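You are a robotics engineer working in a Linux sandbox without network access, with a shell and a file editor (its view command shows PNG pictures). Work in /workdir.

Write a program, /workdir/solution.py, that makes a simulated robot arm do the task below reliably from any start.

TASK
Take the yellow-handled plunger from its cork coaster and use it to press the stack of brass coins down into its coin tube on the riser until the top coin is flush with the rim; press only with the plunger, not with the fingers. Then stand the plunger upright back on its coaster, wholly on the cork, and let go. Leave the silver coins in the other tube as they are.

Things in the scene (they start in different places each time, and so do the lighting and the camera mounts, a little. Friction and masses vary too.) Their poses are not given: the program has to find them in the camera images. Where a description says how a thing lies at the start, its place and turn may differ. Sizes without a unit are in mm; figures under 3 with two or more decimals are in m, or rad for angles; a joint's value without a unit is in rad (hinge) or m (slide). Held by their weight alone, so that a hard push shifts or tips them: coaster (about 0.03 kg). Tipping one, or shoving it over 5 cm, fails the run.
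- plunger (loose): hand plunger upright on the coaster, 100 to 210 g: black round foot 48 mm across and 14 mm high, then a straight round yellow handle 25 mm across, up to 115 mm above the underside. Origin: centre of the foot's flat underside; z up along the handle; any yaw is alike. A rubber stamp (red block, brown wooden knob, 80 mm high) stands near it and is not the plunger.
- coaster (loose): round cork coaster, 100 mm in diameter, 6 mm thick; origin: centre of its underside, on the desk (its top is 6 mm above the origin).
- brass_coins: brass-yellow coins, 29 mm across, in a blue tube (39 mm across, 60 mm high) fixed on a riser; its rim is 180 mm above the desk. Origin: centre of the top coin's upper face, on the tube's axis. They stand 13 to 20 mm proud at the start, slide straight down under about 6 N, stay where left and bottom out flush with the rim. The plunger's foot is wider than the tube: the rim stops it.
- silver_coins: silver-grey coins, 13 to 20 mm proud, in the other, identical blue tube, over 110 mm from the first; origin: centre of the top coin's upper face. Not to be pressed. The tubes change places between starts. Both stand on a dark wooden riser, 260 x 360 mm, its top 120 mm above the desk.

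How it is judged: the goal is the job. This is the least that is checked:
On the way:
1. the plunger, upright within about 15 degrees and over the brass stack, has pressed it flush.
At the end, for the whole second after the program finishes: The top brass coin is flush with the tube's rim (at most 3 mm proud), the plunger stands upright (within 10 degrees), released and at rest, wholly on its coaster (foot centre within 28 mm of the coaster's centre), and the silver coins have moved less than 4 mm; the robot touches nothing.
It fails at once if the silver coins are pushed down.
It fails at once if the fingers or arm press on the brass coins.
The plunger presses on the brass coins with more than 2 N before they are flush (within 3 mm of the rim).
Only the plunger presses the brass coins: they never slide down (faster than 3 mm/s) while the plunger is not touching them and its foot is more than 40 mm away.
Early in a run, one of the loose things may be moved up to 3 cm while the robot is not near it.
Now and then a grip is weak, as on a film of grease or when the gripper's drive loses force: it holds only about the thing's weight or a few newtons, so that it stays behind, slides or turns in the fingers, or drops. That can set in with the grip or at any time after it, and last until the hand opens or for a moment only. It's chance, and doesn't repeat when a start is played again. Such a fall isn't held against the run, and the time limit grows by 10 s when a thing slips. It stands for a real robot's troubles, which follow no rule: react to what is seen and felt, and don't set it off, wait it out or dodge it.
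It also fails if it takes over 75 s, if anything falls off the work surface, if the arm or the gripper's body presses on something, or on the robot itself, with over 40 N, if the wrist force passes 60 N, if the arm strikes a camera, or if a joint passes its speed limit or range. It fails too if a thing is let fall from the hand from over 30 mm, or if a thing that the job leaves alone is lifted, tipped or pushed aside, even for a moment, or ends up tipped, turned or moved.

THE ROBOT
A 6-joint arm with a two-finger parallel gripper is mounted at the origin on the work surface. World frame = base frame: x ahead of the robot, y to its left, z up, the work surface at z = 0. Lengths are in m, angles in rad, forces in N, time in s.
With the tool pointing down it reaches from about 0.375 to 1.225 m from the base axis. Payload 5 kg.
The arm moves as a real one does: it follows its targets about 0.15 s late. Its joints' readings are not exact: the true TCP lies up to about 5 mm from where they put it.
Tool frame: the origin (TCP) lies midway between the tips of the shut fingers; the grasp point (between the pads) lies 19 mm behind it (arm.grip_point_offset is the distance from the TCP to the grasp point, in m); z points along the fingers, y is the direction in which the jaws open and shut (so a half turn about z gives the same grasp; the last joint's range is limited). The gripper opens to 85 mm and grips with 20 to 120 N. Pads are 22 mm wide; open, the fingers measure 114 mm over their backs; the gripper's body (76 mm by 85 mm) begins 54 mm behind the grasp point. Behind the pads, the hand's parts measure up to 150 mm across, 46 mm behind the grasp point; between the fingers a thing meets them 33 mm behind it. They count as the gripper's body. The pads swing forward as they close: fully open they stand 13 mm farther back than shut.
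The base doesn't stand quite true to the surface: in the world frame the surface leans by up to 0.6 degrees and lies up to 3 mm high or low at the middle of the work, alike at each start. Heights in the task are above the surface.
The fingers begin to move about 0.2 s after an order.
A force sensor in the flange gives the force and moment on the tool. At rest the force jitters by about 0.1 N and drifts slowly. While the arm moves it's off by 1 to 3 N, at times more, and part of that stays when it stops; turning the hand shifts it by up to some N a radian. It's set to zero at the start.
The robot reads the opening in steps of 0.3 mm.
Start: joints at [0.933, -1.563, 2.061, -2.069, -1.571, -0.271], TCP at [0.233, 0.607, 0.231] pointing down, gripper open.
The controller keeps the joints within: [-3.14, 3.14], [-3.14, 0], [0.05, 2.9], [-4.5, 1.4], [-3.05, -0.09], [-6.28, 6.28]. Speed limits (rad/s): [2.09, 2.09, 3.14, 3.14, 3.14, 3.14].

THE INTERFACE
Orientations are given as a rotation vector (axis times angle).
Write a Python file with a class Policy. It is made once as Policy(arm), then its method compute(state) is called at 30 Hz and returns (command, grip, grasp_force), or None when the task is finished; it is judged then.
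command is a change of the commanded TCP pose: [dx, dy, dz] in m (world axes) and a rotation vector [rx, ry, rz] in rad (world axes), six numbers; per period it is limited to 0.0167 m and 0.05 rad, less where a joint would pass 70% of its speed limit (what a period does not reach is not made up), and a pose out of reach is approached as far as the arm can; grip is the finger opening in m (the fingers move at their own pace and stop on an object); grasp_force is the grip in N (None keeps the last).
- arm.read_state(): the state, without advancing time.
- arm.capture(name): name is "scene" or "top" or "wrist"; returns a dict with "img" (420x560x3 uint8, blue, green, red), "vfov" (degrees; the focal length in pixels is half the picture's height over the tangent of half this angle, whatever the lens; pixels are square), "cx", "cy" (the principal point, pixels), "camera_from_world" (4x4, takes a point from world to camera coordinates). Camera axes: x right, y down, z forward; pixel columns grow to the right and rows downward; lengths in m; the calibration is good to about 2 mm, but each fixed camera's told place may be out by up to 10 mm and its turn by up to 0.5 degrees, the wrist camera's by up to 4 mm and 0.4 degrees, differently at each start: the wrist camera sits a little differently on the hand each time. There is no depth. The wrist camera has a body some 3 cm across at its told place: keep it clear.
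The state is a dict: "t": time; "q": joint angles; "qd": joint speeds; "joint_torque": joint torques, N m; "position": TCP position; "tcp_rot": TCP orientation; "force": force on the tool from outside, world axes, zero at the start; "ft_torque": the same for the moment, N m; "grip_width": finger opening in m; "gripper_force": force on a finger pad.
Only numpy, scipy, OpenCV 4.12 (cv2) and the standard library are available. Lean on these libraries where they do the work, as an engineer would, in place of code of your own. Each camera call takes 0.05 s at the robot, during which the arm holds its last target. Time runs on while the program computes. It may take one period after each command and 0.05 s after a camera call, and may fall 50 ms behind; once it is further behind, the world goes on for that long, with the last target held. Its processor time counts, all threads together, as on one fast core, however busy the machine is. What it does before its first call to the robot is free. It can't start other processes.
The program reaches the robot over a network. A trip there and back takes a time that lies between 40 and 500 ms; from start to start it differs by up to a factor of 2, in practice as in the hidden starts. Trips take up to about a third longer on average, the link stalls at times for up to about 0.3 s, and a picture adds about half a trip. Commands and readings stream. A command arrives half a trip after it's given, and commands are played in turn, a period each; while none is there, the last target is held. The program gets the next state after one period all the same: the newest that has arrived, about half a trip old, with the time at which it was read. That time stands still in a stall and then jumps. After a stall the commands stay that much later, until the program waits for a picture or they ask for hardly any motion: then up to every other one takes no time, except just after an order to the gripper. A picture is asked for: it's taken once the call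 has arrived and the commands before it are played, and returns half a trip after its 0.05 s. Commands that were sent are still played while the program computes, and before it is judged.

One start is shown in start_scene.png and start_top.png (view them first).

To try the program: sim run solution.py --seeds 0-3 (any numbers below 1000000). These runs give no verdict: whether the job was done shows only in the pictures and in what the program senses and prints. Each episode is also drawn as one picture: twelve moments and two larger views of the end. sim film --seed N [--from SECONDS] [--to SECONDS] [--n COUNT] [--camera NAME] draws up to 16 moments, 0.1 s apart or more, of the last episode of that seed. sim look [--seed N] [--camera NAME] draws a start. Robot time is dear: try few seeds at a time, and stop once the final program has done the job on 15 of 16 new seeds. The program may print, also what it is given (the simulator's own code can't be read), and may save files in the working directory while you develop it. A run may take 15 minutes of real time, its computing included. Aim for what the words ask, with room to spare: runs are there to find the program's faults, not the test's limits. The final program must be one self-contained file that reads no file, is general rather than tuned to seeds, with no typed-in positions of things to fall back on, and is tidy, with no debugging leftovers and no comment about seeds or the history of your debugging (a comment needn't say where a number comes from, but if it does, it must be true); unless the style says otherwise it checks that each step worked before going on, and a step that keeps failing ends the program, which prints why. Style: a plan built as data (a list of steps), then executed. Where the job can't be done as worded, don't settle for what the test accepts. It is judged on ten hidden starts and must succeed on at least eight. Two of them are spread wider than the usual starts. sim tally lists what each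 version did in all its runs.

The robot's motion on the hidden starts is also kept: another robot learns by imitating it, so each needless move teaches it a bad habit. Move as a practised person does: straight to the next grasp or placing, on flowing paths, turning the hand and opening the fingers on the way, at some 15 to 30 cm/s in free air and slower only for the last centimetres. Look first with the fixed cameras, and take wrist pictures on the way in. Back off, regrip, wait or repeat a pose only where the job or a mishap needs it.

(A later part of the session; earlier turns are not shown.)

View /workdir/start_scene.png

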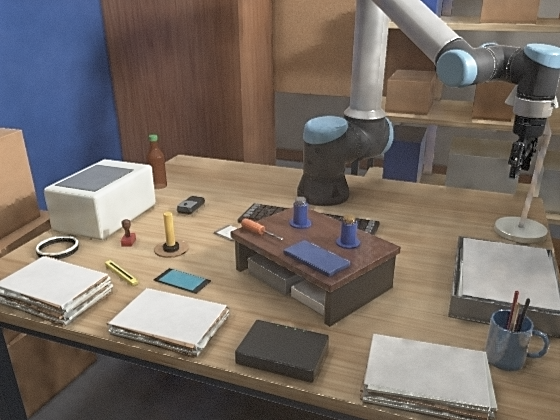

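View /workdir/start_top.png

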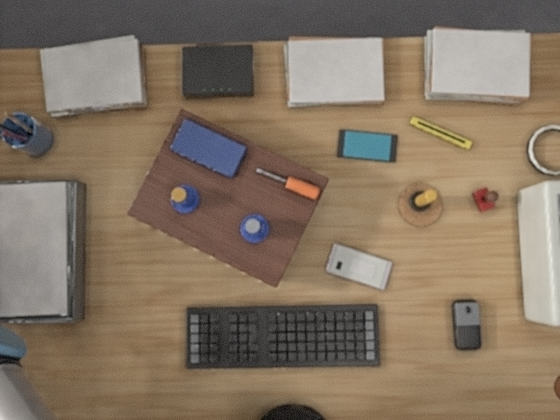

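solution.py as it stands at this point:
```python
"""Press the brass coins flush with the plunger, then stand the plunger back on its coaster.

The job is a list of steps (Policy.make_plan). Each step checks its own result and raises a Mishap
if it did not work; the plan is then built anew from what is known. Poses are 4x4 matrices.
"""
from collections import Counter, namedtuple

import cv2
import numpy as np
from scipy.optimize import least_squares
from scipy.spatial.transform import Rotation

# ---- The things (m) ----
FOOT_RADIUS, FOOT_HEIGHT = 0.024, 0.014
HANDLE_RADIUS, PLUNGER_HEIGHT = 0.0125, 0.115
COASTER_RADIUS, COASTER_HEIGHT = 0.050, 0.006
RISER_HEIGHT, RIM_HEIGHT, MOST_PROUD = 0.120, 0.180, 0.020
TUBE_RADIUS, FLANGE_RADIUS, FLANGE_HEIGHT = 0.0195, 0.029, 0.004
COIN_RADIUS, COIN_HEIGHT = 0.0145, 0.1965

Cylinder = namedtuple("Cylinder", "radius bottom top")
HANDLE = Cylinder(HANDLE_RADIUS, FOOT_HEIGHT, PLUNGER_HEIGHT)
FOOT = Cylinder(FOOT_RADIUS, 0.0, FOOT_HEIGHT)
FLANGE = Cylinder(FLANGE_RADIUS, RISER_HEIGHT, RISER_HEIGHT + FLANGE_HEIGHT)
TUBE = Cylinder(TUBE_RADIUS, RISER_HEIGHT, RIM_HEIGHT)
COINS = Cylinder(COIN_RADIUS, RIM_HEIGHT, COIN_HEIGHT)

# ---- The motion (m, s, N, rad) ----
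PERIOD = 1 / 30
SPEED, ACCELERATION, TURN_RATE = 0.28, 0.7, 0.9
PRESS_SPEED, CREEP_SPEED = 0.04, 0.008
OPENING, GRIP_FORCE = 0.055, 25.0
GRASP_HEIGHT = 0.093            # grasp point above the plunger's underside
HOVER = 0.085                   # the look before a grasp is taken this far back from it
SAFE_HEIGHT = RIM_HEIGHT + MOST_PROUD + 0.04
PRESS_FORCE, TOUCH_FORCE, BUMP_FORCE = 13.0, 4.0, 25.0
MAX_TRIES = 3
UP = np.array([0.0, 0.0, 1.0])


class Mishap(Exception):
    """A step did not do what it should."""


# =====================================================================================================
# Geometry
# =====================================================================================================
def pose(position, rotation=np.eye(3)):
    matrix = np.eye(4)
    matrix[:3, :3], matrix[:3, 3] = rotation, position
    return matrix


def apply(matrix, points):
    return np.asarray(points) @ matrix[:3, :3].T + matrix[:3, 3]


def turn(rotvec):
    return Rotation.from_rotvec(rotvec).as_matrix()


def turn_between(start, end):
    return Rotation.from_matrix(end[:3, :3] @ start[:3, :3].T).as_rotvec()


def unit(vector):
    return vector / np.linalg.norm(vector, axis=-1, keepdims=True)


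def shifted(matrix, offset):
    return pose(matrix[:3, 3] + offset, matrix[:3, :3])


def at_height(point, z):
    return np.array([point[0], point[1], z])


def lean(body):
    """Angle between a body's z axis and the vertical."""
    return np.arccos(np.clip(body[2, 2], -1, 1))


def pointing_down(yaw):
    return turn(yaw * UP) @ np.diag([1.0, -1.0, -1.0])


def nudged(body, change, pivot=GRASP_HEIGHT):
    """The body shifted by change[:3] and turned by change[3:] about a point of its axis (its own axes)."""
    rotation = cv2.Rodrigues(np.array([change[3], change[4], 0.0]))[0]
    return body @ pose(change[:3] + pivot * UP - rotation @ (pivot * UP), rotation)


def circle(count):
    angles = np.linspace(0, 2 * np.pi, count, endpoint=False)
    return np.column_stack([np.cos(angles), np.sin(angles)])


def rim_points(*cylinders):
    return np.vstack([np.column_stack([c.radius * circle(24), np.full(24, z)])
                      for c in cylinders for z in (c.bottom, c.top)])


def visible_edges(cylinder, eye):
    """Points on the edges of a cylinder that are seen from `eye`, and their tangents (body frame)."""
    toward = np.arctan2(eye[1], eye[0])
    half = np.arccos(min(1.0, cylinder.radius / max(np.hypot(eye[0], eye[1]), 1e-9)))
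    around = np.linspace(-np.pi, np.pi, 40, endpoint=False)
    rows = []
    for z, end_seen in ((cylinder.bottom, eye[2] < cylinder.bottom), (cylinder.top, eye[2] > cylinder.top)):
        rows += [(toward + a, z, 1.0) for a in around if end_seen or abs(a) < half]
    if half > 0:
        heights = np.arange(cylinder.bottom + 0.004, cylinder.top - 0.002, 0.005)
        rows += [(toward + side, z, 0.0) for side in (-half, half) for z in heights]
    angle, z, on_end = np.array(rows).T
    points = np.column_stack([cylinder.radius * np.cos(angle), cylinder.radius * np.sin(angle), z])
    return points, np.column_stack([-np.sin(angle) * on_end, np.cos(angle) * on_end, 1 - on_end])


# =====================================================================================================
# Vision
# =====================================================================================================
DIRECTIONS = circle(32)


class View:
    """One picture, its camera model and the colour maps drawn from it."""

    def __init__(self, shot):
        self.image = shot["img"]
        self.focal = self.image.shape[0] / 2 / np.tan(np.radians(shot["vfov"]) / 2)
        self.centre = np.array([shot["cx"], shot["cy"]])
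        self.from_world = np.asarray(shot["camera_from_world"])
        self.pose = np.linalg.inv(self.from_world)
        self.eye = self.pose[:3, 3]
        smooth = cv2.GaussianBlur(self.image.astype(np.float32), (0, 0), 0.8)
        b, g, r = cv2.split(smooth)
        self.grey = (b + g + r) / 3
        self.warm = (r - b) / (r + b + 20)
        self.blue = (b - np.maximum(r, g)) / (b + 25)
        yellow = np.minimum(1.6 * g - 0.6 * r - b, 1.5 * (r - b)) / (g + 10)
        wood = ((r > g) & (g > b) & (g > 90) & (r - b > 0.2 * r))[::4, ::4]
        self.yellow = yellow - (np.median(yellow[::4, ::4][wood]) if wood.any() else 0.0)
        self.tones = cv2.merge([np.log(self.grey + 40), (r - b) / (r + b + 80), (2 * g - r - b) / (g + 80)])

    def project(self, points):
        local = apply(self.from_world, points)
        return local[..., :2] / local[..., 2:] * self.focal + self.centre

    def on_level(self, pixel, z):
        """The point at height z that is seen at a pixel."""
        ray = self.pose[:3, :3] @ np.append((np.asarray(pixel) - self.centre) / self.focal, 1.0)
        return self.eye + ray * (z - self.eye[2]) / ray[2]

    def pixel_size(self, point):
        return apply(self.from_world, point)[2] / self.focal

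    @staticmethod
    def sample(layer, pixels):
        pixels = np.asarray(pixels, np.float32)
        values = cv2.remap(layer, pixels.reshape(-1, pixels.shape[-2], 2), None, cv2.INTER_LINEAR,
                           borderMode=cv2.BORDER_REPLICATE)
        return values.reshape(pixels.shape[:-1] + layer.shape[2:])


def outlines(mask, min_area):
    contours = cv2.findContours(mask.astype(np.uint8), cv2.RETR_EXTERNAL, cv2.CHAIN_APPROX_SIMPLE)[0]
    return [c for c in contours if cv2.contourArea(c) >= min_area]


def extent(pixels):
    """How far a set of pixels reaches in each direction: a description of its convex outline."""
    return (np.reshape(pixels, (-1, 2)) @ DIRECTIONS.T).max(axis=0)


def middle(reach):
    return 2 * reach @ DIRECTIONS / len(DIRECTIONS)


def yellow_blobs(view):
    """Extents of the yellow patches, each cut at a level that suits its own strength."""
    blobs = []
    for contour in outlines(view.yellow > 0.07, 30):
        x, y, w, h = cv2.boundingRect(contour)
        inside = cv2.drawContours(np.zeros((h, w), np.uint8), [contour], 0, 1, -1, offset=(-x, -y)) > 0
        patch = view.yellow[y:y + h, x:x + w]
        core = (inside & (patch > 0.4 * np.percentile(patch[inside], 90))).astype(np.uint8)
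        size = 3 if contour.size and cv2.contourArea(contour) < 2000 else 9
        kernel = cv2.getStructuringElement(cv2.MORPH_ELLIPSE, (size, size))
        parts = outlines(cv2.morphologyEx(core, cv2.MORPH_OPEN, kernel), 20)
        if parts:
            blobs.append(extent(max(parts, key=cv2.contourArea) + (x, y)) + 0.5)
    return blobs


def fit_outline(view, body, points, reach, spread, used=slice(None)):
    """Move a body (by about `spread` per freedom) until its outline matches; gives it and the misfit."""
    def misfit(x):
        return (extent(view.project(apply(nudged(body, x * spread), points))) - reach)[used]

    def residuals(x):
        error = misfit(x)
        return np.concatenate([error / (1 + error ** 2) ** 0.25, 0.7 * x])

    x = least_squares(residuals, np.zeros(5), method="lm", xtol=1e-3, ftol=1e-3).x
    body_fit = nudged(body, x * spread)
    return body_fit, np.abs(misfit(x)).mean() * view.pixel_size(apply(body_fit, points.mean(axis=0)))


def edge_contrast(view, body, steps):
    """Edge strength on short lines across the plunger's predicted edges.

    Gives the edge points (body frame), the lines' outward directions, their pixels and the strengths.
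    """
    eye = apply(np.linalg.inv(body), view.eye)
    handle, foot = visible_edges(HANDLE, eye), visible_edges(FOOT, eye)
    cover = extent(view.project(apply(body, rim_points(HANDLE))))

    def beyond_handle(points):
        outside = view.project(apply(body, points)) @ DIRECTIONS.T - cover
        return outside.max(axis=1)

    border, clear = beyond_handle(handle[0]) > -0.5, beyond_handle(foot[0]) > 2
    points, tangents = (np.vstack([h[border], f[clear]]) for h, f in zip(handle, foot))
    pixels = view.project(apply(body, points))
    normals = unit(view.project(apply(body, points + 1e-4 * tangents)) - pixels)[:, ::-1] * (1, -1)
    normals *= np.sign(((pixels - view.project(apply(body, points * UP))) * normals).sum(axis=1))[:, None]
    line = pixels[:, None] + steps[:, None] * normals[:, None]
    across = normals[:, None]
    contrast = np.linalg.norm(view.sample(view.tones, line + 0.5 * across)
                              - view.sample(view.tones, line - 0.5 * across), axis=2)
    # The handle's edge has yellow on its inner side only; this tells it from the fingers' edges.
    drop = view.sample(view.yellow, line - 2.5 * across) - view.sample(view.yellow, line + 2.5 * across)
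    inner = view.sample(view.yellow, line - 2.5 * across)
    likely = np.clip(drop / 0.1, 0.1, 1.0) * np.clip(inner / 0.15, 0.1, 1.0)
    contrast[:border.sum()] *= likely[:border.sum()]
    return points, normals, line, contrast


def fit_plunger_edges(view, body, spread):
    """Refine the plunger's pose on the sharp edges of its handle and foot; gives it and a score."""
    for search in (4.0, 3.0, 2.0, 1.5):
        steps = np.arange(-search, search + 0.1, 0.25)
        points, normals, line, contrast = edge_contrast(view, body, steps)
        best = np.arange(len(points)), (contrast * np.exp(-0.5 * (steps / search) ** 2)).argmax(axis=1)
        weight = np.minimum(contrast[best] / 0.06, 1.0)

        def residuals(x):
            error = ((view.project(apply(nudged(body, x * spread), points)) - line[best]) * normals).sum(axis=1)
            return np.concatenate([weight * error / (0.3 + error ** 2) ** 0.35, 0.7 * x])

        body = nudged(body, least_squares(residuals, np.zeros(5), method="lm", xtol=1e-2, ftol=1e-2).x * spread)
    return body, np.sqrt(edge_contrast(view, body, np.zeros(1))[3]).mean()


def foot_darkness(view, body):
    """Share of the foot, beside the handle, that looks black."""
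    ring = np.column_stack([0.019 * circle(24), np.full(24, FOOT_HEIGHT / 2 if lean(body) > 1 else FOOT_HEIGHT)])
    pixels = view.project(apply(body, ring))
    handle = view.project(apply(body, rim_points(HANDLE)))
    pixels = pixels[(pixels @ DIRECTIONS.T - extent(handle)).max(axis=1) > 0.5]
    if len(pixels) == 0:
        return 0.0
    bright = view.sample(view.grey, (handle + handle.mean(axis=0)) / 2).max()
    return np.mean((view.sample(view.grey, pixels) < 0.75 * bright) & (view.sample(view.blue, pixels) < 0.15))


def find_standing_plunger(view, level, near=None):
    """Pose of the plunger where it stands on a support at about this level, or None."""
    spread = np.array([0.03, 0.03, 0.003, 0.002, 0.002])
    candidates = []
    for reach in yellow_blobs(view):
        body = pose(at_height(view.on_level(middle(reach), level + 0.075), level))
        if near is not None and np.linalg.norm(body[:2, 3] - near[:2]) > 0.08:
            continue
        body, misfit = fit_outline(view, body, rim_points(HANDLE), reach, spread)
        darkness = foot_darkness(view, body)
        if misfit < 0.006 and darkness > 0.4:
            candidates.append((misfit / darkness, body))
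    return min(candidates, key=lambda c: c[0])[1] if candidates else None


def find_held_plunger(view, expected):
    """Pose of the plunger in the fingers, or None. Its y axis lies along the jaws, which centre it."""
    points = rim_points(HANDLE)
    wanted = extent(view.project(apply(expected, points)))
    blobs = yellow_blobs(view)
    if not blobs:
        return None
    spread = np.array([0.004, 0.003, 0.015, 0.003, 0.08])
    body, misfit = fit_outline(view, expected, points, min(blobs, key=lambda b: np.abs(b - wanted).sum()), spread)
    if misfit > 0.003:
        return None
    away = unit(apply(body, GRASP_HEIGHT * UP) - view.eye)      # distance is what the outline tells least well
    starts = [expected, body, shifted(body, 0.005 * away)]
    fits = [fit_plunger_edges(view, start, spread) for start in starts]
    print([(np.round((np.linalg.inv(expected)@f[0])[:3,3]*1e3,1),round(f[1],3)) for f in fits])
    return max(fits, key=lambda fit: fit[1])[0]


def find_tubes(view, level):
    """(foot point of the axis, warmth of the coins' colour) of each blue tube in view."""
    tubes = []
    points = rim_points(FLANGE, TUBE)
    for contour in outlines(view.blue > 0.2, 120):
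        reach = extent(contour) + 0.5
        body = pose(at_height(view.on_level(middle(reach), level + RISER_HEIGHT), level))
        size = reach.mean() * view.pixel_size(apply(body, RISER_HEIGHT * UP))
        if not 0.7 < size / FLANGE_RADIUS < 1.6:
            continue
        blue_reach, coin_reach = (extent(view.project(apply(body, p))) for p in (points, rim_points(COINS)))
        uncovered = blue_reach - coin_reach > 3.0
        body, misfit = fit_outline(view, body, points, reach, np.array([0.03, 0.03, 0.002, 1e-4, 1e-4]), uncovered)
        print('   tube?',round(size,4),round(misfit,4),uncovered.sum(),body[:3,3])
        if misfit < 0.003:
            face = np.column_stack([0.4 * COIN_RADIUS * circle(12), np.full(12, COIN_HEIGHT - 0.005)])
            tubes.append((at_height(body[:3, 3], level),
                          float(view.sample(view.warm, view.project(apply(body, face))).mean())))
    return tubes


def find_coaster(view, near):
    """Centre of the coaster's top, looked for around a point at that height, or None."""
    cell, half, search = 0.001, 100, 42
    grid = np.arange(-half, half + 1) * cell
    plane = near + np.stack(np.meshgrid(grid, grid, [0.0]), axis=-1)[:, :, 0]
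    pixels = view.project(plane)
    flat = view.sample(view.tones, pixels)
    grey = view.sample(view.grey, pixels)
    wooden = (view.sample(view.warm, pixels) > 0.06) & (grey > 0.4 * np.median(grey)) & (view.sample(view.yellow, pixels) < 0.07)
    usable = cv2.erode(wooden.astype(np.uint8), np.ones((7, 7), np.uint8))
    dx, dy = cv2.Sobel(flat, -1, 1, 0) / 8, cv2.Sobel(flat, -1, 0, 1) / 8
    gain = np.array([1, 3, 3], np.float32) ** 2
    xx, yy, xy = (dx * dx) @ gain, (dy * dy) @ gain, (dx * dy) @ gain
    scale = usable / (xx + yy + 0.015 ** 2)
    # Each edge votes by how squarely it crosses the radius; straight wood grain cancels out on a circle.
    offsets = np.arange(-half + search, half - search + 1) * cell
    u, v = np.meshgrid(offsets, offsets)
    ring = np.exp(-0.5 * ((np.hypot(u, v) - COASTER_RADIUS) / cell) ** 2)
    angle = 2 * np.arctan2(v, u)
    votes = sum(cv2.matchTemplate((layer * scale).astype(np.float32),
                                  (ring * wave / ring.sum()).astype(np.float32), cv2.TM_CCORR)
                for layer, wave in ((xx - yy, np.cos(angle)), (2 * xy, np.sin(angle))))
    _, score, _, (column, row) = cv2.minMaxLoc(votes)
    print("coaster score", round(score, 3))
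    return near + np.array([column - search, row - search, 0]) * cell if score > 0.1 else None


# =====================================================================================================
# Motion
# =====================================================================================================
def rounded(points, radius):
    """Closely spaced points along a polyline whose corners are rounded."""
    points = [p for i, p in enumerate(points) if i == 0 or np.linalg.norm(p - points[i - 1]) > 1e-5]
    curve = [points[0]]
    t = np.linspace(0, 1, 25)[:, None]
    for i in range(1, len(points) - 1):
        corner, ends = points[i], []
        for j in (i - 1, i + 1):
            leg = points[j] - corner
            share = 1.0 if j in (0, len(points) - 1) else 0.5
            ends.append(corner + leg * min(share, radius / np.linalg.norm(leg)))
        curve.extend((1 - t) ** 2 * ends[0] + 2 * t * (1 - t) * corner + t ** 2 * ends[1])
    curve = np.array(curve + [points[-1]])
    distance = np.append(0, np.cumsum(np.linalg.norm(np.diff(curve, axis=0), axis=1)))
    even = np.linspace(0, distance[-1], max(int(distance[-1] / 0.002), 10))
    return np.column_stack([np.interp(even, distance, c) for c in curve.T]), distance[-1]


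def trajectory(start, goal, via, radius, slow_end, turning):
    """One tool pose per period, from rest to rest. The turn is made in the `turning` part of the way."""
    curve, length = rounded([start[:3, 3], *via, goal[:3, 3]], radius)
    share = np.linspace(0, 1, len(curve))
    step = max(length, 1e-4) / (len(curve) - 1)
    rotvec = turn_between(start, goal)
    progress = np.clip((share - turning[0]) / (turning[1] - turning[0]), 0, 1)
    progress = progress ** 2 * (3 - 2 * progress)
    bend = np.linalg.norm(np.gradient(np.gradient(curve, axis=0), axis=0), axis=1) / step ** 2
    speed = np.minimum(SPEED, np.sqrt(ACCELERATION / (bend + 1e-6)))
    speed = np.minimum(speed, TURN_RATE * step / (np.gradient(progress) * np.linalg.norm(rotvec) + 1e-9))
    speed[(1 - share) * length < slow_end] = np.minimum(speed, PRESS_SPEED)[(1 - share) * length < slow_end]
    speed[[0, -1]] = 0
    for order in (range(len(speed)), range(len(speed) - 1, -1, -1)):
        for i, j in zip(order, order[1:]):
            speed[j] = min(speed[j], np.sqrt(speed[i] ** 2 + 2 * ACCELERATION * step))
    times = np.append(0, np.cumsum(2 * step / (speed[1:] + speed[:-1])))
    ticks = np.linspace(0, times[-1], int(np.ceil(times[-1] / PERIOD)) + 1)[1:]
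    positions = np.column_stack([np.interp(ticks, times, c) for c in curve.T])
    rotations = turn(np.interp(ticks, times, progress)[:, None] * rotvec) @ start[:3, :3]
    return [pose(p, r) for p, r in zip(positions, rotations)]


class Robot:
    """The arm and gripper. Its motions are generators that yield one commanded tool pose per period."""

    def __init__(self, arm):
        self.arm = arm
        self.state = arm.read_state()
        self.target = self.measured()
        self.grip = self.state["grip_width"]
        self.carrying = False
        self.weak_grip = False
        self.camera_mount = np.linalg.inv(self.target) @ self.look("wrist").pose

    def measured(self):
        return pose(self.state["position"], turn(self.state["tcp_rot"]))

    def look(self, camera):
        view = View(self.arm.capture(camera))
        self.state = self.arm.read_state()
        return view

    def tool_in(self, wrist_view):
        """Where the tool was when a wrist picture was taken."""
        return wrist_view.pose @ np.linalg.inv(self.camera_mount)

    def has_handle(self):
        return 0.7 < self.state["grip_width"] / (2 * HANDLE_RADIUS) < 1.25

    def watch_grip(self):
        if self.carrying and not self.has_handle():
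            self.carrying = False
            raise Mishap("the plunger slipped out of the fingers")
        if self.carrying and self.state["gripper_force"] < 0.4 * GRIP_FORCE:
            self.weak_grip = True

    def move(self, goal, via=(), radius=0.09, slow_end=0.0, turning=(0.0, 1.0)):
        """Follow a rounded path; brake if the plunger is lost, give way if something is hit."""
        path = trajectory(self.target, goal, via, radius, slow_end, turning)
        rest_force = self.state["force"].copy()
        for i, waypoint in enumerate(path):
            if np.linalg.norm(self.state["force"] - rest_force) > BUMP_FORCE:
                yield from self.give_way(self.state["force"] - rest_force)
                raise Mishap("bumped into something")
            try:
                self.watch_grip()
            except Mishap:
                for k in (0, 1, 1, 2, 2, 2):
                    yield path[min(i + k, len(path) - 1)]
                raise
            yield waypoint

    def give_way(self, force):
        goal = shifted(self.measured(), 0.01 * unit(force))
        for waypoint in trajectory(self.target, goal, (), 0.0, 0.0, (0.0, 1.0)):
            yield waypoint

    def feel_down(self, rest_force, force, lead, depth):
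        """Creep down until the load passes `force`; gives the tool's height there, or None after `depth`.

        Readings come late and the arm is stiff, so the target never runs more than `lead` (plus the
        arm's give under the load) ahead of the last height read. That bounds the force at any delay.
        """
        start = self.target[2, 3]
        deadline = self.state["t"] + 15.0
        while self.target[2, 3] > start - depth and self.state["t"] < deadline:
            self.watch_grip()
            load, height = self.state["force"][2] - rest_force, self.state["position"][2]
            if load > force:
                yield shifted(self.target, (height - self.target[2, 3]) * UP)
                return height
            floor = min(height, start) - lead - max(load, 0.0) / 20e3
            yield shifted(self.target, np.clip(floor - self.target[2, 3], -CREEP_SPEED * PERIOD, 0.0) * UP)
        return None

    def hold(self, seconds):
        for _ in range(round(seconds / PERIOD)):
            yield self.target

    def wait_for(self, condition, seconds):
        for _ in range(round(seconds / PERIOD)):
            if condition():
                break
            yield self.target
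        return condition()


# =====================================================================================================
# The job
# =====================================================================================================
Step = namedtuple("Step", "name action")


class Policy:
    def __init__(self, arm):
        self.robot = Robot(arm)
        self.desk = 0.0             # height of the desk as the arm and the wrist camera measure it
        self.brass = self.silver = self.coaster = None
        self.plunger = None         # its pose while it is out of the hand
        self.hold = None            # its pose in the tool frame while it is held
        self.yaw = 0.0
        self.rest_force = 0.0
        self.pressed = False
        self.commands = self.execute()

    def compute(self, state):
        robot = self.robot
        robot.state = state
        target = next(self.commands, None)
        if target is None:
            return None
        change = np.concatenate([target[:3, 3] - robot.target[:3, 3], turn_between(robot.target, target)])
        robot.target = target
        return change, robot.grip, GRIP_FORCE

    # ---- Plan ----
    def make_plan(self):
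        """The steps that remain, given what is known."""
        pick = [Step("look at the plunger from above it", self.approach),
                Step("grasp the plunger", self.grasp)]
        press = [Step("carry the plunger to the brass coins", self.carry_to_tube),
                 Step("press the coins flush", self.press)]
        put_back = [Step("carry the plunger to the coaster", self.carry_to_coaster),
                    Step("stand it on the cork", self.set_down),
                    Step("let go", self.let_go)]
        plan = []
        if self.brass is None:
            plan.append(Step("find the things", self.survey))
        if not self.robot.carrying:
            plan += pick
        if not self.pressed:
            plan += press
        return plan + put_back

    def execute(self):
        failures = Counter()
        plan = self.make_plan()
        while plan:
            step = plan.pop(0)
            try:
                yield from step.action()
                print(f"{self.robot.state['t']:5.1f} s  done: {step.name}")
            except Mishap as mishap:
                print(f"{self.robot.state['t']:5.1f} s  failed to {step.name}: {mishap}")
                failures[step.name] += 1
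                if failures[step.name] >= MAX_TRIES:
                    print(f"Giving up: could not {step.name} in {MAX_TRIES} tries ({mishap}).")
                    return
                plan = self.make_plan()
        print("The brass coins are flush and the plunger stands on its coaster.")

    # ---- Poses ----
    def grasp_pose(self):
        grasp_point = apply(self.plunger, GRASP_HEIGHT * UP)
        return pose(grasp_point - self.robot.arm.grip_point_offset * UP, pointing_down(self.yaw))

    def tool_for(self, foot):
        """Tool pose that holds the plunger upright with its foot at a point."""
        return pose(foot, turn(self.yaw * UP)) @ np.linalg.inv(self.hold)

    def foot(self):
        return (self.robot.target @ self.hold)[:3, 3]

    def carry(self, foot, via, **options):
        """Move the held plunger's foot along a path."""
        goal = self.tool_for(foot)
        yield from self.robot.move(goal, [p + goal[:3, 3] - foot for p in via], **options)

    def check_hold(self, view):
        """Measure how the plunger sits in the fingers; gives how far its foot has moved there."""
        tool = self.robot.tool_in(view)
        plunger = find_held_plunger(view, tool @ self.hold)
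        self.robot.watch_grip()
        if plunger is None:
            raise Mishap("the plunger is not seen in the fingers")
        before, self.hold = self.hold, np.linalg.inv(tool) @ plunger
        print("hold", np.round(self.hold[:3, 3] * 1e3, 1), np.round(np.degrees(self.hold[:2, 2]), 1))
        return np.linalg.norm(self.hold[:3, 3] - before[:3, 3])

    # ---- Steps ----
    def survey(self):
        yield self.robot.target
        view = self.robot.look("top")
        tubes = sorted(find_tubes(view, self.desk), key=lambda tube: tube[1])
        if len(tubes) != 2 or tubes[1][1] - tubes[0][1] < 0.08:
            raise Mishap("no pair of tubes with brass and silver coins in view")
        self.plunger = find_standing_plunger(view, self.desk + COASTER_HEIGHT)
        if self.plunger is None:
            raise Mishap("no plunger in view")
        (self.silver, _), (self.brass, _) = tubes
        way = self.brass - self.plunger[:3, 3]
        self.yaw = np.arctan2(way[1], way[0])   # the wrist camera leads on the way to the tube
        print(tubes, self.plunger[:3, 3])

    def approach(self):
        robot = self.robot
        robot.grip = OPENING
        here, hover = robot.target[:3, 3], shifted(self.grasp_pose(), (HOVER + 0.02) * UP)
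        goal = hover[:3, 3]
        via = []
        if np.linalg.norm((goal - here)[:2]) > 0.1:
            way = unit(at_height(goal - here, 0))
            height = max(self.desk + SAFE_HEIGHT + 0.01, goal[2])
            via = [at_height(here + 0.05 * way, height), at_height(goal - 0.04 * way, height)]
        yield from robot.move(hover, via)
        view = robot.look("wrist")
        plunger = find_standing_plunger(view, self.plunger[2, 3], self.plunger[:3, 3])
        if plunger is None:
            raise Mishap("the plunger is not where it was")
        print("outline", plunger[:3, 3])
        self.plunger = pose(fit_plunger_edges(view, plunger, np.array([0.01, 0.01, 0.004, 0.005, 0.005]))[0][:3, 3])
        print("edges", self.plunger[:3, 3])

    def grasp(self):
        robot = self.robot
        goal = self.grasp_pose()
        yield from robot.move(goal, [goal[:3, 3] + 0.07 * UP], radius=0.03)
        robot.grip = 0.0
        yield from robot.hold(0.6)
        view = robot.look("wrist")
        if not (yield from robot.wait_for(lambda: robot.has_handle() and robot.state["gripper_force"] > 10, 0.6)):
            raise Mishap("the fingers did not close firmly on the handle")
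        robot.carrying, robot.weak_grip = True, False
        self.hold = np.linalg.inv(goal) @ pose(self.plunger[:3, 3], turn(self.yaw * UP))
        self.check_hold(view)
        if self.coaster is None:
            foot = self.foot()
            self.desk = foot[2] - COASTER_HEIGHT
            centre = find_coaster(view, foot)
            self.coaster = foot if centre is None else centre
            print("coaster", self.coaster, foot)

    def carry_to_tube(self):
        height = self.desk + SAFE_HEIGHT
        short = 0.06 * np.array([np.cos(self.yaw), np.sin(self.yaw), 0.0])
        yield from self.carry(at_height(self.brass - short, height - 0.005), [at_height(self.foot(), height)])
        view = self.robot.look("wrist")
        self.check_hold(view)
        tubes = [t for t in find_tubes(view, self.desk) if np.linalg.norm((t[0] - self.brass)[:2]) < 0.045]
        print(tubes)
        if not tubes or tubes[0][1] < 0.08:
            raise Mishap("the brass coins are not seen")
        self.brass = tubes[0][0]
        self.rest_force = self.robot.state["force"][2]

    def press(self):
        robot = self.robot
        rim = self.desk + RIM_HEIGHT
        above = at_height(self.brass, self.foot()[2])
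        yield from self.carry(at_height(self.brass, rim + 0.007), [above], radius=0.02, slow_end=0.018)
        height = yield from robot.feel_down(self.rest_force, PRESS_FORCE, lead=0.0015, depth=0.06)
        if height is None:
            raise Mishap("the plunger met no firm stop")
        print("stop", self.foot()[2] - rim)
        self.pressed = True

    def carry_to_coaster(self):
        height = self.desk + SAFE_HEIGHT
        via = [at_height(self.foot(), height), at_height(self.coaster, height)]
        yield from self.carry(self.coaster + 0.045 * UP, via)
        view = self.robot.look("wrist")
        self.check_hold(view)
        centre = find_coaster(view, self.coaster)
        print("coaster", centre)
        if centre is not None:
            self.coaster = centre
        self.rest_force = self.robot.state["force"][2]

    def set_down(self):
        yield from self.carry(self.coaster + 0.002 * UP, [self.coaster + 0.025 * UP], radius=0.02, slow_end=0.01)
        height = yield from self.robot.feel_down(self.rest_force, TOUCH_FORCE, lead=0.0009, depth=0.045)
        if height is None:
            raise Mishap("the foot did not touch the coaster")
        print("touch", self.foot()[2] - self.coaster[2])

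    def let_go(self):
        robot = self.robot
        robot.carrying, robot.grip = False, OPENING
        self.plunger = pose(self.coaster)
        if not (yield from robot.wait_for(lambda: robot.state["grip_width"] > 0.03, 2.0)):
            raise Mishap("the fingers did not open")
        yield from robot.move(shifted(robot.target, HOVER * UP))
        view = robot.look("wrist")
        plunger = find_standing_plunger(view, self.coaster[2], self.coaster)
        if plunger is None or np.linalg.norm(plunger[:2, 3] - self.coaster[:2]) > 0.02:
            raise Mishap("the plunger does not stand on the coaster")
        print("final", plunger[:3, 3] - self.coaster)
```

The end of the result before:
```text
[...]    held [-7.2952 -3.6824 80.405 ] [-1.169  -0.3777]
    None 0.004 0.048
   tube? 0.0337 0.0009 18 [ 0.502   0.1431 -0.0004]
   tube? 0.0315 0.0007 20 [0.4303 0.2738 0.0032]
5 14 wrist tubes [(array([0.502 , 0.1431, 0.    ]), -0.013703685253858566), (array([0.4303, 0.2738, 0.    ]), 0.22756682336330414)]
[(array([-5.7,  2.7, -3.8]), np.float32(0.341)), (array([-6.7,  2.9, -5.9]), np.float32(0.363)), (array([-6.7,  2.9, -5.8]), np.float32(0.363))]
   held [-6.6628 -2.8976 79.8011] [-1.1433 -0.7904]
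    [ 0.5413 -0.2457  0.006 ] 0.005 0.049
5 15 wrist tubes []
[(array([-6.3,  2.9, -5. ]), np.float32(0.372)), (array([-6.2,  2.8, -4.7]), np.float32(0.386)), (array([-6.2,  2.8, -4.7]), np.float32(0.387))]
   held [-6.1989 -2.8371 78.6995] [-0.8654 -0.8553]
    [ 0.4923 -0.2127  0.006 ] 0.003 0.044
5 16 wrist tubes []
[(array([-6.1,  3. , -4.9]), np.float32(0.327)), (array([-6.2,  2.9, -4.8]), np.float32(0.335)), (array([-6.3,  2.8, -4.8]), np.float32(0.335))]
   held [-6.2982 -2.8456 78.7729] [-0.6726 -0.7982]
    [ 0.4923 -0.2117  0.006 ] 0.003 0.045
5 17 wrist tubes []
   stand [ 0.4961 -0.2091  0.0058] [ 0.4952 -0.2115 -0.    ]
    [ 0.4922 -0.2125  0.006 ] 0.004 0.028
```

```bash
cd /workdir; sed -i "/tube?/d; /for f in fits\])/d; s/0.0195, 0.029, 0.004/0.0195, 0.030, 0.004/; s/if score > 0.1 else/if score > 0.18 else/" solution.py
cat > harness.py <<'E'


import pickle as _pk, os as _os
class _Arm:
    def __init__(s,a): s.a=a; s.pics=[]; s.grip_point_offset=a.grip_point_offset
    def read_state(s): return s.a.read_state()
    def capture(s,n):
        c=s.a.capture(n); s.pics.append((n,c,s.a.read_state())); return c
_P=Policy
class Policy(_P):
    def __init__(s,arm):
        np.set_printoptions(precision=4,suppress=True)
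        s._a=_Arm(arm); s._log=[]; _P.__init__(s,s._a); s._f=f'/workdir/data/r{int(1e6*np.abs(s._a.pics[0][1]["img"].astype(float).mean()))%1000000}.pkl'; print(s._f)
    def inject(s,st,out): return out
    def compute(s,st):
        try: out=_P.compute(s,st)
        except Exception:
            _pk.dump((s._log,s._a.pics),open(s._f,'wb')); raise
        if out is not None: out=s.inject(st,out)
        s._log.append((st,s.robot.target.copy(),s.robot.grip))
        if out is None: _pk.dump((s._log,s._a.pics),open(s._f,'wb'))
        return out
E
cat solution.py harness.py > dev.py; sim run dev.py --seeds 2-5
```

```text
seed 2: ran (24.07 s)
  peaks (forces smoothed over 0.04 s; joint_speed as a share of its limit): {'wrist_N': 24.13, 'joint_speed': 0.36}
  printed:
    /workdir/data/r240756.pkl
    [(array([0.5544, 0.0432, 0.    ]), -0.01337412465363741), (array([0.5389, 0.208 , 0.    ]), 0.30536919832229614)] [ 0.4497 -0.1918  0.0047]
      0.7 s  done: find the things
    outline [ 0.4374 -0.1987 -0.0114]
    edges [ 0.439  -0.1952 -0.0016]
      4.7 s  done: look at the plunger from above it
      7.1 s  failed to grasp the plunger: the fingers did not close firmly on the handle
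    outline [ 0.4365 -0.1993 -0.0126]
    edges [ 0.4383 -0.1948 -0.0011]
      8.3 s  done: look at the plunger from above it
    hold [ 0.5 -0.2 72.7] [-0.  -0.4]
    coaster score 0.348
    coaster [ 0.4412 -0.1982  0.0005] [ 0.4382 -0.1942  0.0005]
     10.2 s  done: grasp the plunger
    hold [ 0.8 -0.2 72.6] [-0.  -0.4]
    [(array([ 0.5281,  0.2043, -0.0055]), 0.23244844377040863)]
     13.1 s  done: carry the plunger to the brass coins
    stop 0.0043049324336233985
     15.7 s  done: press the coins flush
    hold [ 0.3 -0.3 73.6] [-0.6 -0.4]
    coaster score 0.369
    coaster [ 0.4412 -0.1972  0.0005]
     18.9 s  done: carry the plunger to the coaster
    touch -0.0004247719964896729
     21.0 s  done: stand it on the cork
    final [-0.0017 -0.0035 -0.0089]
     22.6 s  done: let go
    The brass coins are flush and the plunger stands on its coaster.
seed 3: ran (22.44 s)
  peaks (forces smoothed over 0.04 s; joint_speed as a share of its limit): {'wrist_N': 22.25, 'joint_speed': 0.33}
  printed:
    /workdir/data/r684229.pkl
    [(array([0.4073, 0.1762, 0.    ]), -0.0035839665215462446), (array([0.379 , 0.3146, 0.    ]), 0.30505892634391785)] [ 0.5314 -0.2401  0.0046]
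      0.7 s  done: find the things
    outline [ 0.529  -0.2359 -0.0093]
    edges [ 0.5283 -0.2314  0.0019]
      4.8 s  done: look at the plunger from above it
    hold [ 0.1 -0.8 73.3] [-0.4 -0.3]
    coaster score 0.459
    coaster [ 0.5225 -0.2305  0.0029] [ 0.5275 -0.2315  0.0029]
      6.7 s  done: grasp the plunger
    hold [-0.1 -0.8 73.6] [-0.5 -0.3]
    [(array([ 0.3751,  0.3197, -0.0031]), 0.22876590490341187)]
     10.2 s  done: carry the plunger to the brass coins
    stop 0.0019388196517689527
     13.4 s  done: press the coins flush
    hold [-0.1 -0.7 74. ] [-0.6 -0.4]
    coaster score 0.479
    coaster [ 0.5225 -0.2315  0.0029]
     17.3 s  done: carry the plunger to the coaster
    touch -0.000608913068658623
     19.4 s  done: stand it on the cork
    final [-0.0004 -0.0006 -0.0034]
     21.0 s  done: let go
    The brass coins are flush and the plunger stands on its coaster.
seed 4: ran (20.21 s)
  peaks (forces smoothed over 0.04 s; joint_speed as a share of its limit): {'wrist_N': 21.96, 'joint_speed': 0.31}
  printed:
    /workdir/data/r410069.pkl
    [(array([0.5513, 0.2156, 0.    ]), -0.011827371083199978), (array([0.4866, 0.0968, 0.    ]), 0.3126703202724457)] [ 0.5742 -0.136   0.0081]
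      0.7 s  done: find the things
    outline [ 0.5803 -0.1406 -0.0013]
    edges [ 0.5805 -0.1408 -0.0042]
      4.7 s  done: look at the plunger from above it
    hold [ 1.2 -0.7 70.8] [-0.6 -0.6]
    coaster score 0.409
    coaster [ 0.5714 -0.136  -0.0007] [ 0.5794 -0.14   -0.0007]
      6.5 s  done: grasp the plunger
    hold [ 0.  -0.4 72.1] [-0.5 -0.7]
    [(array([ 0.49  ,  0.0966, -0.0067]), 0.22596311569213867)]
      8.8 s  done: carry the plunger to the brass coins
    stop -0.0008556214347108237
     12.7 s  done: press the coins flush
    hold [ 0.8 -1.  71.1] [-0.6 -0.3]
    coaster score 0.451
    coaster [ 0.5704 -0.139  -0.0007]
     15.2 s  done: carry the plunger to the coaster
    touch -0.00042370250486775674
     17.2 s  done: stand it on the cork
    final [-0.0008  0.0011  0.001 ]
     18.8 s  done: let go
    The brass coins are flush and the plunger stands on its coaster.
seed 5: ran (20.95 s)
  peaks (forces smoothed over 0.04 s; joint_speed as a share of its limit): {'wrist_N': 23.65, 'joint_speed': 0.35}
  printed:
    /workdir/data/r7018.pkl
    [(array([0.5995, 0.0964, 0.    ]), -0.020649224519729614), (array([0.5815, 0.2543, 0.    ]), 0.29584750533103943)] [ 0.4889 -0.2165  0.008 ]
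      0.9 s  done: find the things
    outline [ 0.4931 -0.2126  0.0119]
    edges [ 0.4921 -0.2184 -0.003 ]
      4.9 s  done: look at the plunger from above it
    hold [ 0.3 -0.1 72.6] [-0.8 -0.3]
    coaster score 0.46
    coaster [ 0.4951 -0.2121 -0.0014] [ 0.4921 -0.2181 -0.0014]
      6.7 s  done: grasp the plunger
    hold [-0.1 -0.  73.4] [-0.9 -0.3]
    [(array([ 0.5809,  0.2595, -0.0074]), 0.2358267903327942)]
      9.8 s  done: carry the plunger to the brass coins
    stop 0.004084658405396346
     12.5 s  done: press the coins flush
    hold [ 0.   0.  73.5] [-1.1 -0.4]
    coaster score 0.484
    coaster [ 0.4941 -0.2121 -0.0014]
     15.9 s  done: carry the plunger to the coaster
    touch -0.0003862080814724528
     17.9 s  done: stand it on the cork
    final [0.0006 0.0045 0.0084]
     19.5 s  done: let go
    The brass coins are flush and the plunger stands on its coaster.
seed 2 drawn, picture: /workdir/pics/film_10_2.png
seed 3 drawn, picture: /workdir/pics/film_10_3.png
seed 4 drawn, picture: /workdir/pics/film_10_4.png
seed 5 drawn, picture: /workdir/pics/film_10_5.png
4 run
```

```bash
cd /workdir; cat > lg.py <<'E'
import pickle,sys,numpy as np
np.set_printoptions(suppress=True)
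log,pics=pickle.load(open(f'data/r{sys.argv[1]}.pkl','rb'))
a,b,n=float(sys.argv[2]),float(sys.argv[3]),int(sys.argv[4])
for st,T,g in log[::n]:
    if a<=st['t']<=b: print('%.2f'%st['t'],np.round(T[:3,3]*1e3,1),np.round((st['position']-T[:3,3])*1e3,1),np.round(st['force'],1),'g%.0f w%.1f f%.1f'%(g*1e3,st['grip_width']*1e3,st['gripper_force']))
E
python3 lg.py 240756 5.5 10.5 2; python3 lg.py 240756 13 16.3 3;  python3 lg.py 240756 18.8 22 3
```

View /workdir/pics/film_10_2.png

```text
5.56 [ 439.  -195.2   72.7] [ 0.7 -0.2 32.7] [-1.   0.9  0. ] g0 w55.0 f0.0
5.62 [ 439.  -195.2   72.7] [ 0.3 -0.1 21.3] [-0.   0.1 -0.3] g0 w55.0 f0.0
5.67 [ 439.  -195.2   72.7] [ 0.2 -0.  15.5] [ 0.3 -0.4 -1.4] g0 w55.0 f0.0
5.75 [ 439.  -195.2   72.7] [0.  0.  7.3] [ 0.2 -0.4 -0.7] g0 w55.0 f0.0
5.80 [ 439.  -195.2   72.7] [-0.   0.1  4.3] [ 0.2 -0.  -0.4] g0 w55.0 f0.0
5.88 [ 439.  -195.2   72.7] [-0.1  0.1  1.6] [ 0.4 -0.5 -0.1] g0 w55.0 f0.0
5.96 [ 439.  -195.2   72.7] [-0.   0.   0.7] [-0.2  0.3  0.1] g0 w54.4 f0.0
6.03 [ 439.  -195.2   72.7] [-0.   0.1  0.3] [0.1 0.2 0.3] g0 w45.6 f0.0
6.08 [ 439.  -195.2   72.7] [0.  0.  0.1] [-0.1 -0.1 -0.1] g0 w36.8 f0.0
6.57 [ 439.  -195.2   72.7] [ 0.1 -0.   0. ] [0.1 0.2 0.2] g0 w25.0 f4.3
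6.67 [ 439.  -195.2   72.7] [ 0.1 -0.   0.1] [0.3 0.2 0.2] g0 w25.0 f4.3
6.74 [ 439.  -195.2   72.7] [ 0.1 -0.   0.1] [0.1 0.1 0.5] g0 w25.0 f4.3
6.81 [ 439.  -195.2   72.7] [ 0.1 -0.   0. ] [ 0.3 -0.3  0.4] g0 w25.0 f4.3
6.87 [ 439.  -195.2   72.7] [ 0. -0.  0.] [ 0.3 -0.1  0.4] g0 w25.0 f4.3
6.93 [ 439.  -195.2   72.7] [ 0.1 -0.   0. ] [ 0.3 -0.1  0.5] g0 w25.0 f4.3
6.97 [ 439.  -195.2   72.7] [ 0.1 -0.   0. ] [ 0.3 -0.   0.2] g0 w25.0 f4.3
7.06 [ 439.  -195.2   72.7] [ 0. -0.  0.] [0.5 0.2 0.3] g0 w25.0 f4.3
7.13 [ 439.  -195.2   73.6] [ 0.1 -0.  -0.8] [ 0.1 -0.1  0.3] g55 w25.0 f4.3
7.20 [ 439.  -195.2   76.1] [ 0.1 -0.  -3.3] [ 0.3 -0.2  0.4] g55 w25.0 f4.3
7.26 [ 439.  -195.2   81.8] [ 0.1 -0.  -9.1] [ 0.2 -0.   0.2] g55 w25.0 f4.3
7.32 [ 439.  -195.2   90.6] [  0.1  -0.  -17.8] [-0.2  0.   0.1] g55 w25.0 f4.3
7.41 [ 439.  -195.2  102.2] [  0.1  -0.  -29.5] [0.1 0.3 0.2] g55 w25.0 f4.3
7.47 [ 439.  -195.2  116.8] [  0.    0.  -43.7] [ 0.1 -0.2 -0.4] g55 w25.0 f4.4
7.53 [ 439.  -195.2  133.6] [ -0.    0.  -59.5] [ 0.9  0.1 -0.4] g55 w25.0 f4.3
7.61 [ 439.  -195.2  148.2] [ -0.1   0.1 -70.5] [ 0.5 -0.  -0.1] g55 w29.7 f0.0
7.66 [ 439.  -195.2  159.8] [ -0.1   0.1 -78.3] [ 0.7 -0.1 -1. ] g55 w36.8 f0.0
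7.69 [ 439.  -195.2  168.6] [ -0.1   0.1 -83.5] [-0.2 -0.1 -1.4] g55 w41.7 f0.0
7.81 [ 439.  -195.2  174.3] [  0.    0.  -71.7] [-0.8 -0.4 -0.9] g55 w55.0 f0.0
7.84 [ 439.  -195.2  176.8] [  0.1  -0.1 -67.6] [-1.2 -1.4 -1.9] g55 w55.0 f0.0
7.92 [ 438.9 -195.2  176.8] [  0.3  -0.3 -51.3] [-0.3 -0.5  0.1] g55 w55.0 f0.0
8.42 [ 438.9 -195.1  174.3] [ 0.2 -0.1  2.8] [ 0.2 -0.  -0.2] g55 w55.0 f0.0
8.47 [ 438.8 -195.1  168.6] [ 0.2 -0.1  8.8] [ 0.5 -0.2 -0.3] g55 w55.0 f0.0
8.54 [ 438.7 -195.   159.9] [ 0.4 -0.2 17.7] [ 0.3  0.1 -0.3] g55 w55.0 f0.0
8.61 [ 438.5 -194.9  148.3] [ 0.5 -0.3 29.4] [ 0.3 -0.3 -0.5] g55 w55.0 f0.0
8.68 [ 438.4 -194.8  133.8] [ 0.6 -0.3 43.6] [ 0.5 -0.  -0.1] g55 w55.0 f0.0
8.74 [ 438.3 -194.8  117.1] [ 0.7 -0.4 59.5] [ 0.6  0.  -0.1] g55 w55.0 f0.0
8.82 [ 438.3 -194.8  102.6] [ 0.7 -0.5 70.9] [ 0.5 -0.5  0.9] g55 w55.0 f0.0
8.88 [ 438.3 -194.8   91. ] [ 0.7 -0.5 78. ] [ 0.4 -0.2  0.9] g55 w55.0 f0.0
8.95 [ 438.3 -194.8   82.3] [ 0.6 -0.4 78.1] [-0.6  0.1  0.2] g55 w55.0 f0.0
9.00 [ 438.3 -194.8   76.6] [ 0.6 -0.4 77. ] [-0.9  0.1  1.3] g55 w55.0 f0.0
9.07 [ 438.3 -194.8   74.1] [ 0.6 -0.5 66.3] [-0.3 -0.4  1.2] g55 w55.0 f0.0
9.13 [ 438.3 -194.8   73.2] [ 0.6 -0.5 55. ] [ 0.1 -1.  -0.6] g0 w55.0 f0.0
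9.21 [ 438.3 -194.8   73.2] [ 0.4 -0.4 39.2] [ 0.9 -0.  -1.5] g0 w55.0 f0.0
9.28 [ 438.3 -194.8   73.2] [ 0.2 -0.2 25.4] [ 0.4 -0.6 -0.7] g0 w55.0 f0.0
9.34 [ 438.3 -194.8   73.2] [ 0.1 -0.1 16.6] [ 0.5  0.5 -0. ] g0 w55.0 f0.0
9.42 [ 438.3 -194.8   73.2] [ 0.  -0.   8.6] [-0.3  0.  -0.5] g0 w55.0 f0.0
9.47 [ 438.3 -194.8   73.2] [-0.1  0.1  5. ] [ 0.3  0.2 -0.6] g0 w55.0 f0.0
9.50 [ 438.3 -194.8   73.2] [-0.1  0.1  3.4] [ 0.2 -0.2 -0.8] g0 w55.0 f0.0
9.62 [ 438.3 -194.8   73.2] [-0.1  0.1  0.8] [-0.1 -0.  -0.1] g0 w54.4 f0.0
9.62 [ 438.3 -194.8   73.2] [-0.1  0.1  0.8] [-0.1 -0.  -0.1] g0 w54.4 f0.0
9.72 [ 438.3 -194.8   74.1] [-0.   0.  -0.6] [ 0.1 -0.2 -0. ] g0 w39.4 f0.0
10.30 [ 438.3 -194.8   76.8] [ 0.1 -0.1 -3.4] [-0.4  0.7  3.3] g0 w24.4 f25.7
10.37 [ 438.3 -194.8   82.9] [ 0.1 -0.1 -9.6] [-0.5  0.9  3.5] g0 w24.4 f25.7
10.38 [ 438.4 -194.8   92.2] [  0.1  -0.1 -18.9] [-0.5  1.3  3.6] g0 w24.4 f25.7
10.49 [ 438.4 -194.8  104.6] [  0.1  -0.1 -31.2] [-0.5  0.5  2.9] g0 w24.4 f25.7
13.20 [526.6 152.3 302.2] [-0.5 -4.5 -0.2] [ 0.   0.  -2.1] g0 w24.4 f25.2
13.33 [527.  162.6 302.2] [ -0.7 -13.9  -0.2] [-0.3 -0.3 -1.8] g0 w24.4 f25.2
13.43 [527.7 179.3 302.2] [ -1.3 -30.6  -0.2] [-0.2 -0.5 -1.9] g0 w24.4 f25.2
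13.51 [528.2 193.2 300.5] [ -1.8 -44.    1.5] [-0.  -0.3 -1.7] g0 w24.4 f25.2
13.59 [528.5 200.8 293.8] [ -2.  -49.6   8.2] [-0.7 -1.7 -2.4] g0 w24.4 f25.2
13.72 [528.6 203.4 281.6] [ -1.7 -43.1  20.4] [-0.1 -1.8 -2. ] g0 w24.4 f25.2
13.84 [528.6 203.4 272.2] [ -0.9 -26.6  29.7] [ 0.2 -0.6 -1.7] g0 w24.4 f25.2
13.93 [528.6 203.4 267.8] [ -0.5 -15.9  32.5] [ 0.4  1.  -0.9] g0 w24.4 f25.2
14.03 [528.6 203.4 263.9] [-0.1 -6.2 30.3] [ 0.2  0.3 -1.1] g0 w24.4 f25.3
14.12 [528.6 203.4 259.9] [-0.  -2.4 26.1] [ 0.7  0.7 -1.9] g0 w24.4 f25.3
14.22 [528.6 203.4 256. ] [-0.2 -0.7 20. ] [-0.3  0.1 -2.5] g0 w24.4 f25.3
14.32 [528.6 203.4 254.1] [-0.2 -0.2 16.5] [ 0.4  0.8 -1.8] g0 w24.4 f25.3
14.44 [528.6 203.4 253.3] [ 0.1 -0.  12.3] [-0.9 -0.4  4. ] g0 w24.4 f25.7
14.53 [528.6 203.4 252.5] [ 0.2 -0.   9.8] [-1.5 -0.2  3.2] g0 w24.4 f25.7
14.62 [528.6 203.4 252.3] [ 0.2 -0.   6.2] [-0.6 -0.1  3.5] g0 w24.4 f25.7
14.72 [528.6 203.4 252.3] [ 0.1 -0.   3.5] [-0.1 -0.4  3.2] g0 w24.4 f25.7
14.83 [528.6 203.4 252.3] [ 0.2 -0.   1.9] [-0.4 -0.2  2.9] g0 w24.4 f25.7
14.92 [528.6 203.4 251.6] [ 0.2 -0.   1.7] [-0.5 -0.3  2.8] g0 w24.4 f25.7
15.03 [528.6 203.4 251.1] [0.2 0.  1.7] [-0.3 -0.1  2.6] g0 w24.4 f25.7
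15.13 [528.6 203.4 250.9] [ 0.2 -0.   1.7] [-0.3 -0.2  3. ] g0 w24.4 f25.7
15.22 [528.6 203.4 250.8] [0.2 0.  1.7] [-0.3 -0.2  2.9] g0 w24.4 f25.7
15.32 [528.6 203.4 250.3] [0.2 0.  1.7] [-0.4  0.   3.1] g0 w24.4 f25.7
15.43 [528.6 203.4 249.7] [0.2 0.  1.8] [-0.3 -0.1  3.9] g0 w24.4 f25.8
15.53 [528.6 203.4 249.4] [0.3 0.  2. ] [-2.6  0.   8.3] g0 w24.4 f26.0
15.63 [528.6 203.4 251.4] [0.4 0.1 0. ] [-4.1  0.4 11.6] g0 w24.4 f26.3
15.73 [528.6 203.3 254.9] [ 0.5  0.2 -3.6] [-5.1 -0.2 17. ] g0 w24.4 f26.7
15.83 [528.3 201.8 265. ] [  1.1   1.7 -13.8] [-7.8 -0.  22.9] g0 w24.4 f27.3
15.92 [526.9 195.4 279.8] [  2.6   8.1 -28.6] [-8.1  0.3 23.7] g0 w24.4 f27.4
16.04 [524.2 182.7 292.2] [  4.6  20.6 -40.5] [-0.2  0.  -2.2] g0 w24.4 f25.3
16.14 [520.  163.3 301.1] [  8.4  39.7 -46.2] [-0.3  0.4 -3. ] g0 w24.4 f25.3
16.23 [514.6 138.3 306. ] [ 13.5  63.5 -44.2] [ 0.2  0.3 -2.9] g0 w24.4 f25.3
18.94 [ 441.8 -198.9  116.3] [-0.2 -0.   2.8] [ 0.2  0.4 -2.1] g0 w24.4 f25.3
18.97 [ 441.9 -198.1  108.8] [-0.3 -0.8 10. ] [ 0.2  0.6 -2.1] g0 w24.4 f25.3
19.14 [ 442.1 -197.2   95.4] [-0.4 -1.7 22.6] [-0.1  0.  -1.8] g0 w24.4 f25.3
19.24 [ 442.1 -196.9   86.1] [-0.5 -2.1 31.8] [-0.1  0.  -1.4] g0 w24.4 f25.3
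19.34 [ 442.1 -196.9   81.8] [-0.4 -2.1 36. ] [ 0.1 -0.  -1.5] g0 w24.4 f25.3
19.44 [ 442.1 -196.9   78.1] [-0.3 -2.  37.7] [ 0.4 -0.  -1.3] g0 w24.4 f25.3
19.54 [ 442.1 -196.9   76.1] [-0.  -1.5 33. ] [ 0.2  0.4 -1.1] g0 w24.4 f25.3
19.65 [ 442.1 -196.9   75.3] [-0.1 -0.6 22.3] [ 0.7 -0.2 -2.4] g0 w24.4 f25.3
19.72 [ 442.1 -196.9   75.2] [-0.1 -0.3 16.2] [ 0.2 -0.7 -2.3] g0 w24.4 f25.3
19.84 [ 442.1 -196.9   75.2] [-0.1  0.1  8.4] [-0.1 -0.4 -1.8] g0 w24.4 f25.3
19.93 [ 442.1 -196.9   75.2] [-0.1  0.1  4.7] [ 0.2 -0.  -2.3] g0 w24.4 f25.3
20.02 [ 442.1 -196.9   75.2] [-0.1  0.2  2.2] [ 0.1  0.1 -1.7] g0 w24.4 f25.3
20.14 [ 442.1 -196.9   74.9] [-0.1  0.1  0.9] [ 0.3  0.2 -1.9] g0 w24.4 f25.3
20.25 [ 442.1 -196.9   74.3] [-0.1  0.1  0.9] [ 0.2  0.1 -1.7] g0 w24.4 f25.3
20.34 [ 442.1 -196.9   74.2] [-0.1  0.1  0.9] [-0.1 -0.4 -2. ] g0 w24.4 f25.3
20.45 [ 442.1 -196.9   74.1] [-0.1  0.1  0.9] [-0.1  0.1 -1.9] g0 w24.4 f25.3
20.52 [ 442.1 -196.9   73.9] [-0.1  0.1  0.9] [-0.2  0.1 -2.2] g0 w24.4 f25.3
20.65 [ 442.1 -196.9   73.5] [-0.1  0.1  0.9] [-0.1  0.  -2. ] g0 w24.4 f25.3
20.73 [ 442.1 -196.9   73.3] [-0.1  0.1  0.9] [-0.2 -0.1 -2.3] g0 w24.4 f25.3
20.85 [ 442.1 -196.9   73.1] [-0.1  0.1  0.9] [ 0.  -0.  -1.9] g0 w24.4 f25.3
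20.92 [ 442.1 -196.9   73. ] [-0.1  0.1  0.9] [ 0.1  0.  -1.8] g0 w24.4 f25.3
21.04 [ 442.1 -196.9   73.7] [-0. -0. -0.] [-2.1  0.6  4.2] g55 w24.4 f25.7
21.15 [ 442.1 -196.9   73.7] [ 0.1 -0.2 -0.1] [-3.9  0.8  8.9] g55 w24.4 f26.1
21.25 [ 442.1 -196.9   73.7] [ 0.2 -0.3 -0.2] [-4.9  1.4 12.4] g55 w24.4 f26.4
21.35 [ 442.1 -196.9   73.7] [ 0.2 -0.3 -0.1] [-3.5  1.4  9.6] g55 w24.4 f26.1
21.44 [ 442.1 -196.9   73.7] [ 0.2 -0.2 -0. ] [-0.8  0.4  2.4] g55 w24.4 f25.6
21.55 [ 442.1 -196.9   74.6] [ 0.  -0.  -0.9] [0.1 0.1 0.1] g55 w30.3 f0.0
21.64 [ 442.1 -196.9   79.9] [ 0.  -0.  -6.2] [0.3 0.2 0.1] g55 w43.8 f0.0
21.75 [ 442.1 -196.9   92.6] [  0.   -0.  -18.9] [-0.1  0.2  0. ] g55 w55.0 f0.0
21.82 [ 442.1 -196.9  112.2] [  0.   -0.  -38.5] [ 0.2 -0.   0.1] g55 w55.0 f0.0
21.92 [ 442.1 -196.9  134. ] [ -0.    0.  -59.8] [ 0.5 -0.2 -0.2] g55 w55.0 f0.0
```

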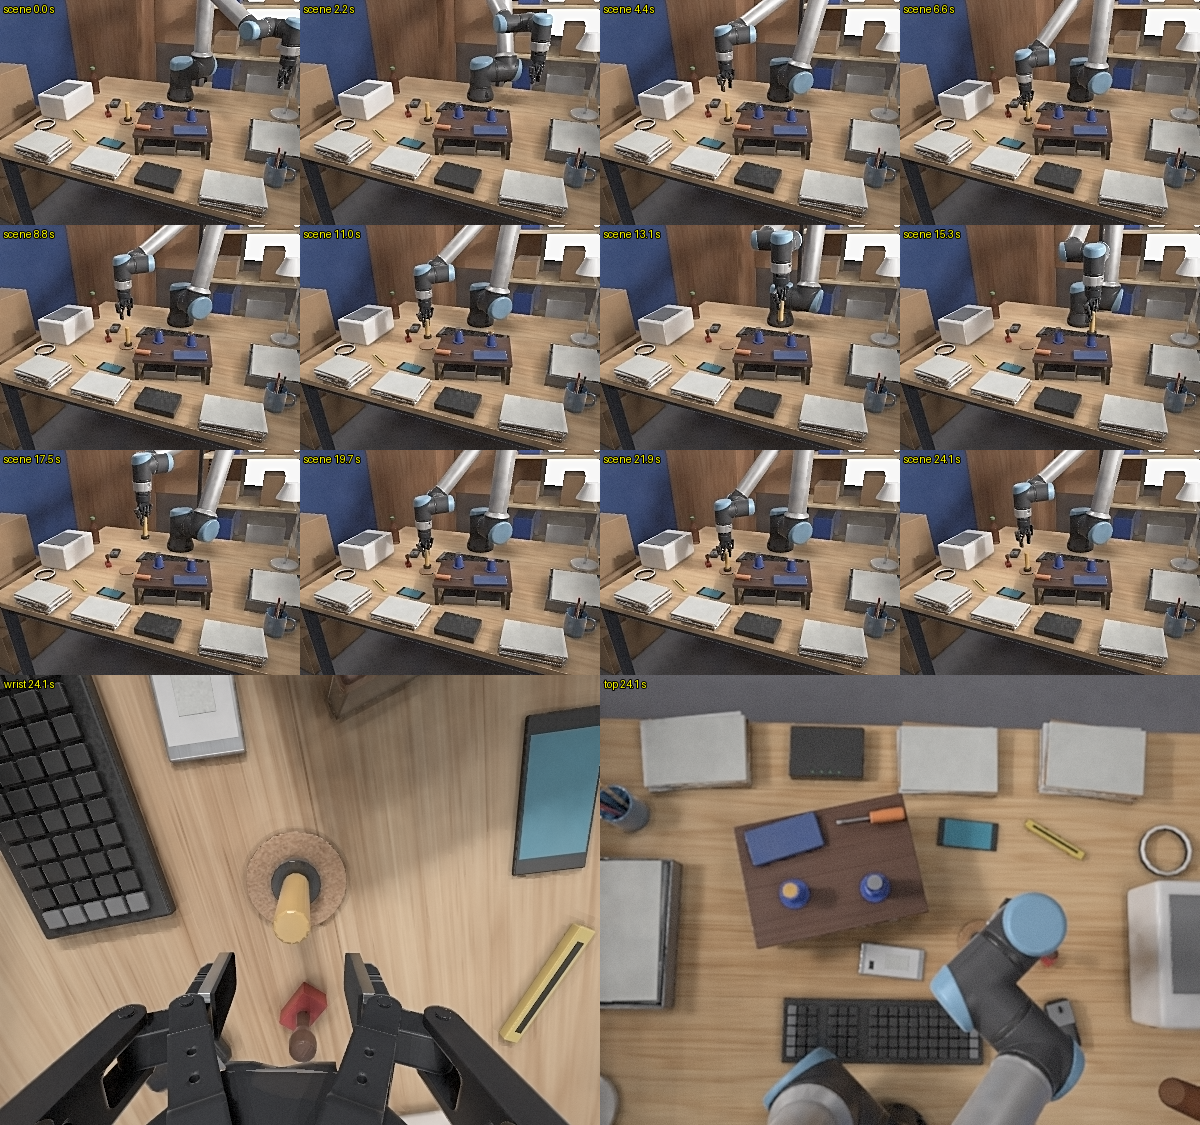

